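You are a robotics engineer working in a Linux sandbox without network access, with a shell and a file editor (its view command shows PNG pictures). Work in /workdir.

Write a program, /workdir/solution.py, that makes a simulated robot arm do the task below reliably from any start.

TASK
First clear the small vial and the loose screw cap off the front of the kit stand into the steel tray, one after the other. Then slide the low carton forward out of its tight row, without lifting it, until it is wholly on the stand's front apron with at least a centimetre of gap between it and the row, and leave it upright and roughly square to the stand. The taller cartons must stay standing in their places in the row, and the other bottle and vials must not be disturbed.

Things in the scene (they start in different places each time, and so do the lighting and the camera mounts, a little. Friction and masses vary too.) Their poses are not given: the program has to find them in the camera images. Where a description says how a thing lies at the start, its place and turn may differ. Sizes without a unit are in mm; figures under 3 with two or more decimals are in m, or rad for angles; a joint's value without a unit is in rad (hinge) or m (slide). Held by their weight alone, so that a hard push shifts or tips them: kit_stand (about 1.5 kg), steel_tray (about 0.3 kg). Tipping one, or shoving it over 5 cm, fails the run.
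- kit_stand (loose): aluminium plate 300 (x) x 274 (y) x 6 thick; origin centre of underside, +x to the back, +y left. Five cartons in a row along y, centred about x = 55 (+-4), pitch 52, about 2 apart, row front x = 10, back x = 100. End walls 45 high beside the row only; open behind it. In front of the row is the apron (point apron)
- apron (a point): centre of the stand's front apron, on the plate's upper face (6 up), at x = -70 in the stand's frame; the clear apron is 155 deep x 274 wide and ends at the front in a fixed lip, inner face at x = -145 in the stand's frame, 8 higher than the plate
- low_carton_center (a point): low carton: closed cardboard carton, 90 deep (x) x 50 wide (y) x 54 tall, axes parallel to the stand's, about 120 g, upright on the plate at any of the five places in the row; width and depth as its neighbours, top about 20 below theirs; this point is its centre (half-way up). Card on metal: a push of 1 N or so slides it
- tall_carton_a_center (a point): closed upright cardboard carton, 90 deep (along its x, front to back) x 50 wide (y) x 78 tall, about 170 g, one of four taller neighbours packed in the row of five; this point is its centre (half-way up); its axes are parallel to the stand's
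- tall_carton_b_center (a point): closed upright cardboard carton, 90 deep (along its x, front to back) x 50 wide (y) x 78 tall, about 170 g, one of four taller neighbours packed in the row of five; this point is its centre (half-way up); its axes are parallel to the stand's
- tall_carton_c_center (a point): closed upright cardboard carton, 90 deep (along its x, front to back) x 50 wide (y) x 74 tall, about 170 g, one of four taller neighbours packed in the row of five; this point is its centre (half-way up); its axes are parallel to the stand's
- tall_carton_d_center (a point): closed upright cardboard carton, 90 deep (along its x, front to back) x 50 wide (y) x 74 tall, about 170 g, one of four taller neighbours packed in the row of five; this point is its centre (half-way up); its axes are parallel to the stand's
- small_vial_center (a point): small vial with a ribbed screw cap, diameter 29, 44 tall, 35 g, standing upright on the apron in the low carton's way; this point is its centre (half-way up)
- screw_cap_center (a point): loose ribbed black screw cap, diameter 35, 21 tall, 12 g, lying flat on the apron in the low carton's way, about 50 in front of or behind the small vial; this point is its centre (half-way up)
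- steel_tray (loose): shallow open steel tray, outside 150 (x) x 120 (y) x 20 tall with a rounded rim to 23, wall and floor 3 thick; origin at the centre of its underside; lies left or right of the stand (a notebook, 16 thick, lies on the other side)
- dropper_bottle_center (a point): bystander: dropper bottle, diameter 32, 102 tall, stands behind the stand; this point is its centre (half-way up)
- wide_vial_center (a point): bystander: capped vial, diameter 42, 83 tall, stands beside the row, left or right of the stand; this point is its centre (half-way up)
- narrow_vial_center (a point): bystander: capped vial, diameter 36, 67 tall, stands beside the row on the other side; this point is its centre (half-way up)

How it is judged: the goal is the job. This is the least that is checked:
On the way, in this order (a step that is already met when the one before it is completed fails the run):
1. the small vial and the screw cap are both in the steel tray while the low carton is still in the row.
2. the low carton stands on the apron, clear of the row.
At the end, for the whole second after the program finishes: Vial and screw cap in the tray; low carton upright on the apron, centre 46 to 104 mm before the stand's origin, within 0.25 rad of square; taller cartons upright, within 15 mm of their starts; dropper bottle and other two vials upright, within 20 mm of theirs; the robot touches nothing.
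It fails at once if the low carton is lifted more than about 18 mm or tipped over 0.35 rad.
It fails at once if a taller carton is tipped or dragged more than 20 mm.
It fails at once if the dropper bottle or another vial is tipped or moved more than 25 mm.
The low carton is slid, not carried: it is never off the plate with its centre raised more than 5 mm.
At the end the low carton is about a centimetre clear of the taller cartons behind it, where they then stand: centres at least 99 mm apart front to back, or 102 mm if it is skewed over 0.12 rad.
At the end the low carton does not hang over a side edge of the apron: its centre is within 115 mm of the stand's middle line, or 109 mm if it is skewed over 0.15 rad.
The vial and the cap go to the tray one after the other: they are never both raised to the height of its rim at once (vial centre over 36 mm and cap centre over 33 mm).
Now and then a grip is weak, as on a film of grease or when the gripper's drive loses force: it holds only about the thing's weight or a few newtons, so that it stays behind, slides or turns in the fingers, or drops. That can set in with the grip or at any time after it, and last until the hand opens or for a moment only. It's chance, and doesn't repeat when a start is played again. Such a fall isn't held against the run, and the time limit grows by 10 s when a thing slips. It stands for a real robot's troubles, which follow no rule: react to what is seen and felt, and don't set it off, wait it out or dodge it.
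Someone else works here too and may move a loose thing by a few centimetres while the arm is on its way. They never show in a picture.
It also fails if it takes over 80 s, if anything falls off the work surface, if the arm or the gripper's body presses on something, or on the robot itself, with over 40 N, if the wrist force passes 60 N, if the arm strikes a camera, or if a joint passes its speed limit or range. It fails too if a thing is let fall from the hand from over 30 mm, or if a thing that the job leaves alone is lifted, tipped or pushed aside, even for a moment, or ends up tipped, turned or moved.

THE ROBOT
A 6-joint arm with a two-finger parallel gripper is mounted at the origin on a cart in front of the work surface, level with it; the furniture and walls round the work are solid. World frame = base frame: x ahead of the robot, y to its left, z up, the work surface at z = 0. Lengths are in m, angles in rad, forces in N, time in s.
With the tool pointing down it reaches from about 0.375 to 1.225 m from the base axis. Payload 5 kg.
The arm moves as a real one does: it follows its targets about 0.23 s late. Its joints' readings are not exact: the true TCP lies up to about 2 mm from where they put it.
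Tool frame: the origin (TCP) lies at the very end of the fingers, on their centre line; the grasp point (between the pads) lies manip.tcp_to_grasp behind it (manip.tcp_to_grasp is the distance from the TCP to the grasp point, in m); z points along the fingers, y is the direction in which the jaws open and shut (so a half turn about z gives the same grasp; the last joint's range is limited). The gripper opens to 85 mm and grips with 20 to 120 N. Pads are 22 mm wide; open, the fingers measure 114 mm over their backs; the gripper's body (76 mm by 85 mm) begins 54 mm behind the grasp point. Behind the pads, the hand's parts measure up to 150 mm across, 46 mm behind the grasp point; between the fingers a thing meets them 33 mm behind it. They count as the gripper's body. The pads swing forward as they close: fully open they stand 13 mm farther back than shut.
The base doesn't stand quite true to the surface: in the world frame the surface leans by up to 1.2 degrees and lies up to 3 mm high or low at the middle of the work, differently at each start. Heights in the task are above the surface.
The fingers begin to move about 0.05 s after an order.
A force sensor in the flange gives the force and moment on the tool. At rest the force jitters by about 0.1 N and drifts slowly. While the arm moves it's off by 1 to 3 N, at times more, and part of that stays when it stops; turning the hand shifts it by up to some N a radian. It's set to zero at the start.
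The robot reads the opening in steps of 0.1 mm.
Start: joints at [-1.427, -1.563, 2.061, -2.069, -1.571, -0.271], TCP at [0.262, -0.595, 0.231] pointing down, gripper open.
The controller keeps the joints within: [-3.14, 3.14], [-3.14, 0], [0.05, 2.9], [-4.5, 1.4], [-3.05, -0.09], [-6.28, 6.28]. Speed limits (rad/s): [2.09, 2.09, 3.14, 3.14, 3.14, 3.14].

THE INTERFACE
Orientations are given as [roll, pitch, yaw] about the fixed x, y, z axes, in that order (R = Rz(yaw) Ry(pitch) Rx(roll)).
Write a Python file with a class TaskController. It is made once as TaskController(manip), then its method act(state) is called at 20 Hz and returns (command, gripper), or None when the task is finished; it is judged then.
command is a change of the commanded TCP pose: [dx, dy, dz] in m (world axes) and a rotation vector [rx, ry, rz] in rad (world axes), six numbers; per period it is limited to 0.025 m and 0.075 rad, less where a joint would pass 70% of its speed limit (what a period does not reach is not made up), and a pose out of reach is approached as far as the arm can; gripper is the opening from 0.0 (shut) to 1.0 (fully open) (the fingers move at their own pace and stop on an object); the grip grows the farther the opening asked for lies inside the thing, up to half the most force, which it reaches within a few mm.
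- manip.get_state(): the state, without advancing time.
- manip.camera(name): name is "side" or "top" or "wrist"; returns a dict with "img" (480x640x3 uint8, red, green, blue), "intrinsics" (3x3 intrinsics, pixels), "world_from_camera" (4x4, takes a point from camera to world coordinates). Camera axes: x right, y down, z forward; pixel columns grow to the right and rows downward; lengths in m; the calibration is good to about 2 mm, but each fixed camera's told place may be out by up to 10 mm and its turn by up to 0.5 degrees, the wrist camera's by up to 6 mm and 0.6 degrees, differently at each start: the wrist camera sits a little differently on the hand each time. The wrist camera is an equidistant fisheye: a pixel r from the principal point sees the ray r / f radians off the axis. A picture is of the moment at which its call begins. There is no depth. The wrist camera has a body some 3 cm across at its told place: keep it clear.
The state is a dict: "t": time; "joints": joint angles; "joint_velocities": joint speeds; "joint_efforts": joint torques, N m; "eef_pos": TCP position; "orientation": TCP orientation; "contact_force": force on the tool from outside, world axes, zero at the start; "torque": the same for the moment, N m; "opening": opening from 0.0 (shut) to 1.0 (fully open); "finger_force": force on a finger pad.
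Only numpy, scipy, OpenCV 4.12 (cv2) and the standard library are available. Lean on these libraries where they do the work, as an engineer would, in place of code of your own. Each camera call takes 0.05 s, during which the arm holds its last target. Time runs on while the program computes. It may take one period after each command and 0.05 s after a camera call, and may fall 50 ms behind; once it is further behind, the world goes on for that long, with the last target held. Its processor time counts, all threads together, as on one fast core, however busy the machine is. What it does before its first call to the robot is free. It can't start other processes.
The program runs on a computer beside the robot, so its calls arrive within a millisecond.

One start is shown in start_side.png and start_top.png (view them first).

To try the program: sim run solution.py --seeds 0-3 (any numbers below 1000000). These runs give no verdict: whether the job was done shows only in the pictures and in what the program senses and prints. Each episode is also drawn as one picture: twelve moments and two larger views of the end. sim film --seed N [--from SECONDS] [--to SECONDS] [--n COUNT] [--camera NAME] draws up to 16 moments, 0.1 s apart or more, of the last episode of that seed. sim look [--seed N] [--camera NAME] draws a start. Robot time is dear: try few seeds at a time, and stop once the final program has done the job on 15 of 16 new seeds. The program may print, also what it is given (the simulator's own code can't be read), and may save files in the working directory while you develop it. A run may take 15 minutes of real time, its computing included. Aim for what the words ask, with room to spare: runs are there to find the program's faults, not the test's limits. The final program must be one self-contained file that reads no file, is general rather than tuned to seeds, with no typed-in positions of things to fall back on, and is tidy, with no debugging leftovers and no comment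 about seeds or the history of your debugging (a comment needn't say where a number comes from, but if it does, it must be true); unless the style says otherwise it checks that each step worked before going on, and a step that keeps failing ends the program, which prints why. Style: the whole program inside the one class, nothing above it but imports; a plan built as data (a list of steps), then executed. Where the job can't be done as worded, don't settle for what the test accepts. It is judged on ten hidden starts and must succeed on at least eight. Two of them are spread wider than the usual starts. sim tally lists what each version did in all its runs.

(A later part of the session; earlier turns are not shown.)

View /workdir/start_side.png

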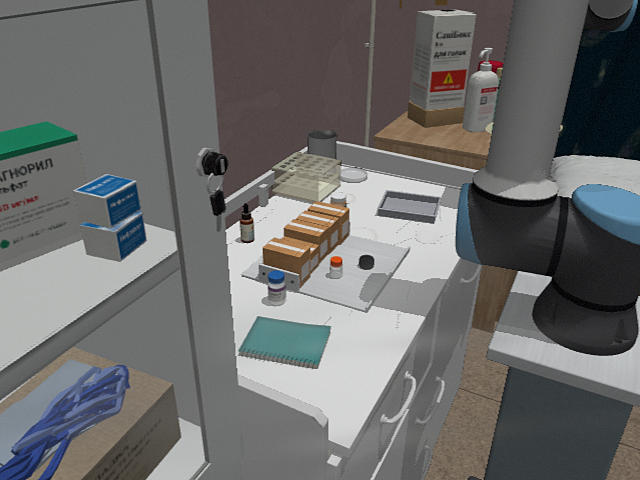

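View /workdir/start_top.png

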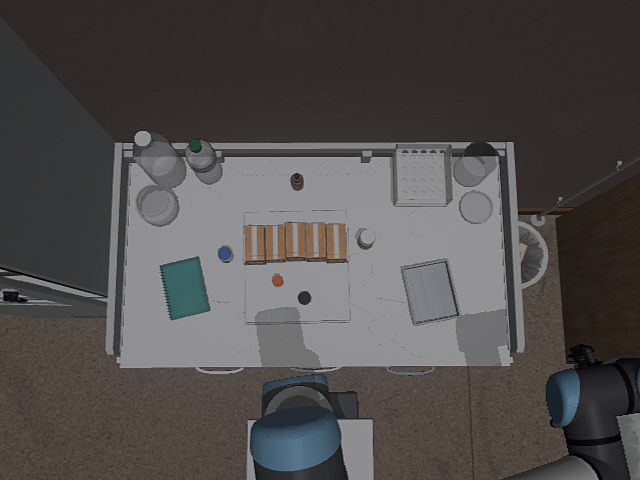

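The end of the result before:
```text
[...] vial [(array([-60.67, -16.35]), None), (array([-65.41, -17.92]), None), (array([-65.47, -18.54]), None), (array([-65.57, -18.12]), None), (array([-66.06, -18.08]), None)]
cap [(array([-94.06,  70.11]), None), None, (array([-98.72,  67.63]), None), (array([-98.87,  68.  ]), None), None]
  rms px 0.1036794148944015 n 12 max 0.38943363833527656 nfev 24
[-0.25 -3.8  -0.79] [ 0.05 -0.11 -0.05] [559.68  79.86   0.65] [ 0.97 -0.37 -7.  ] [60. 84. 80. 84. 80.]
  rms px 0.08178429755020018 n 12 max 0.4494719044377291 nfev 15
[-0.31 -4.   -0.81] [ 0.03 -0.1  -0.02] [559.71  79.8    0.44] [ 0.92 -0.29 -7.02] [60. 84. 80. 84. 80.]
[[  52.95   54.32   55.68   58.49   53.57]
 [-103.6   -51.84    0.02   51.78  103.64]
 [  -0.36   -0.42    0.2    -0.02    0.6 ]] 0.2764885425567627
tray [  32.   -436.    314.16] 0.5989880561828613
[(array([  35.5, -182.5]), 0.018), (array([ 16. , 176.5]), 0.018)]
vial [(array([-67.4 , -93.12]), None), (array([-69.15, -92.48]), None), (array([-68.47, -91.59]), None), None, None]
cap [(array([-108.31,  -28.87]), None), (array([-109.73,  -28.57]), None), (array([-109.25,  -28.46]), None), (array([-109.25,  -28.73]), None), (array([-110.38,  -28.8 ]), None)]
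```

```bash
cd /workdir; cat > dev/rec.py <<'E'

import pickle, time
Base=TaskController
class TaskController(Base):
    def __init__(s,m):
        s.views=[]; s.trace=[]; np.set_printoptions(precision=1,suppress=True,linewidth=200)
        super().__init__(m)
    def look(s,camera="wrist"):
        v=super().look(camera)
        s.views.append(dict(img=v.rgb.astype(np.uint8),K=v.intrinsics,pose=v.pose.copy(),cam=camera,state=s.state,work=s.work.copy(),mount=s.mount.copy(),tray=s.tray,clear=v.clear>0)); return v
    def calibrate(s,v):
        super().calibrate(v); print('mount',s.mount[:3,3]*1e3,np.degrees(Rotation.from_matrix(s.mount[:3,:3]).as_rotvec()),'work',s.work[:3,3]*1e3,np.degrees(Rotation.from_matrix(s.work[:3,:3]).as_rotvec()))
    def sight(s,n,*a,**k):
        r=super().sight(n,*a,**k); print('  ',round(s.state['t'],1),'view',len(s.views)-1,n,(s.seen[n].xy*1e3,s.seen[n].axis) if r else None); return r
    def match_tray(s,*a):
        r=super().match_tray(*a); print('   tray',r[0]*1e3,round(r[1],2)); return r
    def choose_grasp(s,n):
        r=super().choose_grasp(n); print('   grasp',r.pose*1e3,round(r.z,4),round(r.opening,3),'room',round(r.room,4)); return r
    def choose_slot(s,n,g):
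        r=super().choose_slot(n,g); print('   slot',s.to_local(s.tray,r[:2])*1e3,round(r[2]-s.tray[2],2),'width',round(g.width,4)); return r
    def act(s,st):
        r=super().act(st)
        s.trace.append((st,s.target.copy(),s.jaws,s.work))
        if r is None:
            n=f"data/r_{s.views[0]['pose'][0,3]:.4f}_{s.views[0]['pose'][1,3]:.4f}.pkl"; print(n, [(b[0]*1e3) for b in s.bystanders])
            pickle.dump((s.views,s.trace),open(n,'wb'))
        return r
E
cat solution.py dev/rec.py > dev/run.py; sim run dev/run.py --seeds 1-2
```

```text
seed 1: ran (54.03 s, 0.73 s of it while the program computed)
  peaks (forces smoothed over 0.04 s; joint_speed as a share of its limit): {'wrist_N': 58.5, 'joint_speed': 0.5}
  printed:
    mount [ 5.2 -8.8  4.7] [-0.7  0.1  0.4] work [526.6  38.8   2.1] [1.3 0.9 7.8]
    mount [ 5.2 -8.1  3.4] [-0.7  0.1  0.3] work [526.6  38.5   2.1] [1.2 0.9 7.8]
       tray [-128.  -352.  -174.5] 0.78
       5.6 view 3 vial (array([-96.8,  -0.7]), None)
       5.6 view 3 vial (array([-97. ,  -0.6]), None)
       5.6 view 3 vial (array([-97.3,  -1.1]), None)
       5.6 view 3 cap (array([-50.3, -41.7]), None)
       5.6 view 3 cap (array([-50.3, -40.8]), None)
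       5.6 view 3 cap (array([-51. , -41.9]), None)
    [  5.6 s] the low carton is number 1 from the right
    [  5.6 s] done: survey the scene
       grasp [-97.3  -1.1   0. ] 0.028 0.055 room 0.0179
       7.5 view 4 vial (array([-95.9,  -2.1]), None)
       grasp [-95.9  -2.1   0. ] 0.028 0.055 room 0.0165
       8.4 view 5 vial (array([-95.3,  -2.2]), None)
       slot [24. -0.] -0.79 width 0.0267
       tray [-128.  -358.  -139.6] 0.37
       slot [8. 8.] 0.0 width 0.0267
       18.1 view 7 vial (array([-121.7, -351.3]), None)
    [ 18.1 s] done: put the vial in the tray
       grasp [-51.  -41.9   0. ] 0.011 0.061 room 0.017
       19.8 view 8 cap (array([-54.9, -40.4]), None)
       grasp [-54.9 -40.4   0. ] 0.011 0.061 room 0.0209
       20.9 view 9 cap (array([-50.2, -43.3]), None)
    [ 23.7 s] could not put the cap in the tray: it slipped out of the fingers
       26.8 view 10 cap (array([-52. , -41.1]), None)
       grasp [-52.  -41.1   0. ] 0.011 0.061 room 0.018
       28.9 view 11 cap (array([-56. , -40.2]), None)
       grasp [-56.  -40.2   0. ] 0.011 0.061 room 0.022
       29.9 view 12 cap (array([-50.4, -43. ]), None)
    [ 29.9 s] the cap is 6 mm from where it was expected
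       grasp [-50.4 -43.    0. ] 0.011 0.061 room 0.0164
       31.5 view 13 cap (array([-55.1, -40.1]), None)
       grasp [-55.1 -40.1   0. ] 0.011 0.061 room 0.0211
       32.5 view 14 cap (array([-50.3, -43. ]), None)
       slot [-40.   0.] 0.0 width 0.0322
       tray [-126.  -354.  -174.5] 0.56
       37.8 view 15 vial (array([-120.6, -351.1]), None)
       slot [-40.  -0.] -0.0 width 0.0322
       41.8 view 16 cap (array([-167.7, -347.4]), None)
    [ 41.8 s] done: put the cap in the tray
    [ 52.7 s] the low carton is at x -75 mm, y -106 mm, skew -0.00
    [ 52.7 s] done: slide the low carton out
    data/r_0.3523_0.0037.pkl [array([  59.5, -188.5]), array([ 53.5, 175. ])]
seed 2: ran (63.75 s, 1.2 s of it while the program computed)
  peaks (forces smoothed over 0.04 s; joint_speed as a share of its limit): {'wrist_N': 37.35, 'joint_speed': 0.4}; upsets: ['steel_tray was moved 19 mm at 12.5 s']
  printed:
    mount [ 0.1 -7.4  0.9] [-0.4 -0.1  0. ] work [560.2  80.7   2.1] [ 1.7 -0.5 -7.1]
    mount [ 0.1 -7.3  1. ] [-0.4 -0.1  0.1] work [560.2  80.7   2. ] [ 1.7 -0.5 -7.1]
       tray [  32.  -434.   314.2] 0.64
       5.7 view 3 vial (array([-66.9, -92.6]), None)
       5.7 view 3 vial (array([-68.1, -91.6]), None)
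       5.7 view 3 vial (array([-68.3, -92.3]), None)
       5.7 view 3 cap (array([-108. ,  -28.8]), None)
       5.7 view 3 cap (array([-108.3,  -28.5]), None)
       5.7 view 3 cap (array([-108.7,  -29.2]), None)
    [  5.7 s] the low carton is number 1 from the right
    [  5.7 s] done: survey the scene
       grasp [-68.3 -92.3   0. ] 0.028 0.055 room 0.0215
       7.6 view 4 vial (array([-67.7, -93.6]), None)
       grasp [-67.7 -93.6   0. ] 0.028 0.055 room 0.0228
       8.5 view 5 vial (array([-67.6, -93.9]), None)
       slot [32. -0.] -0.0 width 0.0267
       tray [  54.  -434.   314.2] 0.34
    [ 14.0 s] the tray is 22 mm from where it was expected
       slot [32. -0.] -0.0 width 0.0267
       tray [ 120.  -416.   139.6] 0.25
    [ 14.8 s] the tray is 68 mm from where it was expected
       slot [32.  8.] -0.0 width 0.0267
       tray [ 178.  -380.   244.3] 0.1
    [ 18.6 s] could not put the vial in the tray: the tray is not where it was seen
       tray [  54.  -434.   314.2] 0.81
       21.8 view 9 vial (array([ 149.3, -404.3]), None)
       grasp [ 149.3 -404.3  349.1] 0.022 0.055 room 0.011
       24.2 view 10 vial (array([ 148.7, -404.4]), None)
       grasp [ 148.7 -404.4  349.1] 0.022 0.055 room 0.0104
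       25.2 view 11 vial (array([ 148.5, -404.5]), None)
       slot [32. -0.] -0.0 width 0.027
       tray [ 120.  -416.   139.6] 0.25
    [ 29.1 s] the tray is 68 mm from where it was expected
       slot [32.  8.] -0.0 width 0.027
       tray [ 178.  -380.   244.3] 0.1
    [ 32.8 s] could not put the vial in the tray: the tray is not where it was seen
       tray [  54.  -434.   314.2] 0.8
       36.1 view 14 vial (array([ 150.3, -403.3]), None)
       grasp [ 150.3 -403.3  349.1] 0.022 0.055 room 0.0123
       38.5 view 15 vial (array([ 149.8, -403.4]), None)
       grasp [ 149.8 -403.4  349.1] 0.022 0.055 room 0.0117
       39.4 view 16 vial (array([ 149.4, -403.5]), None)
       slot [32. -0.] -0.0 width 0.027
       tray [ 120.  -416.   139.6] 0.24
    [ 43.3 s] the tray is 68 mm from where it was expected
       slot [32.  8.] -0.0 width 0.027
       tray [ 178.  -380.   244.3] 0.1
    [ 47.1 s] could not put the vial in the tray: the tray is not where it was seen
       tray [  54.  -434.   314.2] 0.8
       50.3 view 19 vial (array([ 150.5, -403.2]), None)
       grasp [ 150.5 -403.2  349.1] 0.022 0.055 room 0.0125
       52.8 view 20 vial (array([ 149.9, -403.4]), None)
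       grasp [ 149.9 -403.4  349.1] 0.022 0.055 room 0.0118
       53.7 view 21 vial (array([ 149.5, -403.4]), None)
       slot [32. -0.] -0.0 width 0.027
       tray [ 120.  -416.   139.6] 0.25
    [ 57.6 s] the tray is 68 mm from where it was expected
       slot [32.  8.] -0.0 width 0.027
       tray [ 178.  -380.   244.3] 0.1
    [ 61.4 s] could not put the vial in the tray: the tray is not where it was seen
    [ 62.5 s] giving up: failed 4 times to put the vial in the tray
    data/r_0.3098_-0.0302.pkl [array([  32.5, -182.5]), array([ 16. , 176.5])]
seed 1 drawn, picture: /workdir/pics/film_7_1.png
seed 2 drawn, picture: /workdir/pics/film_7_2.png
2 run
```

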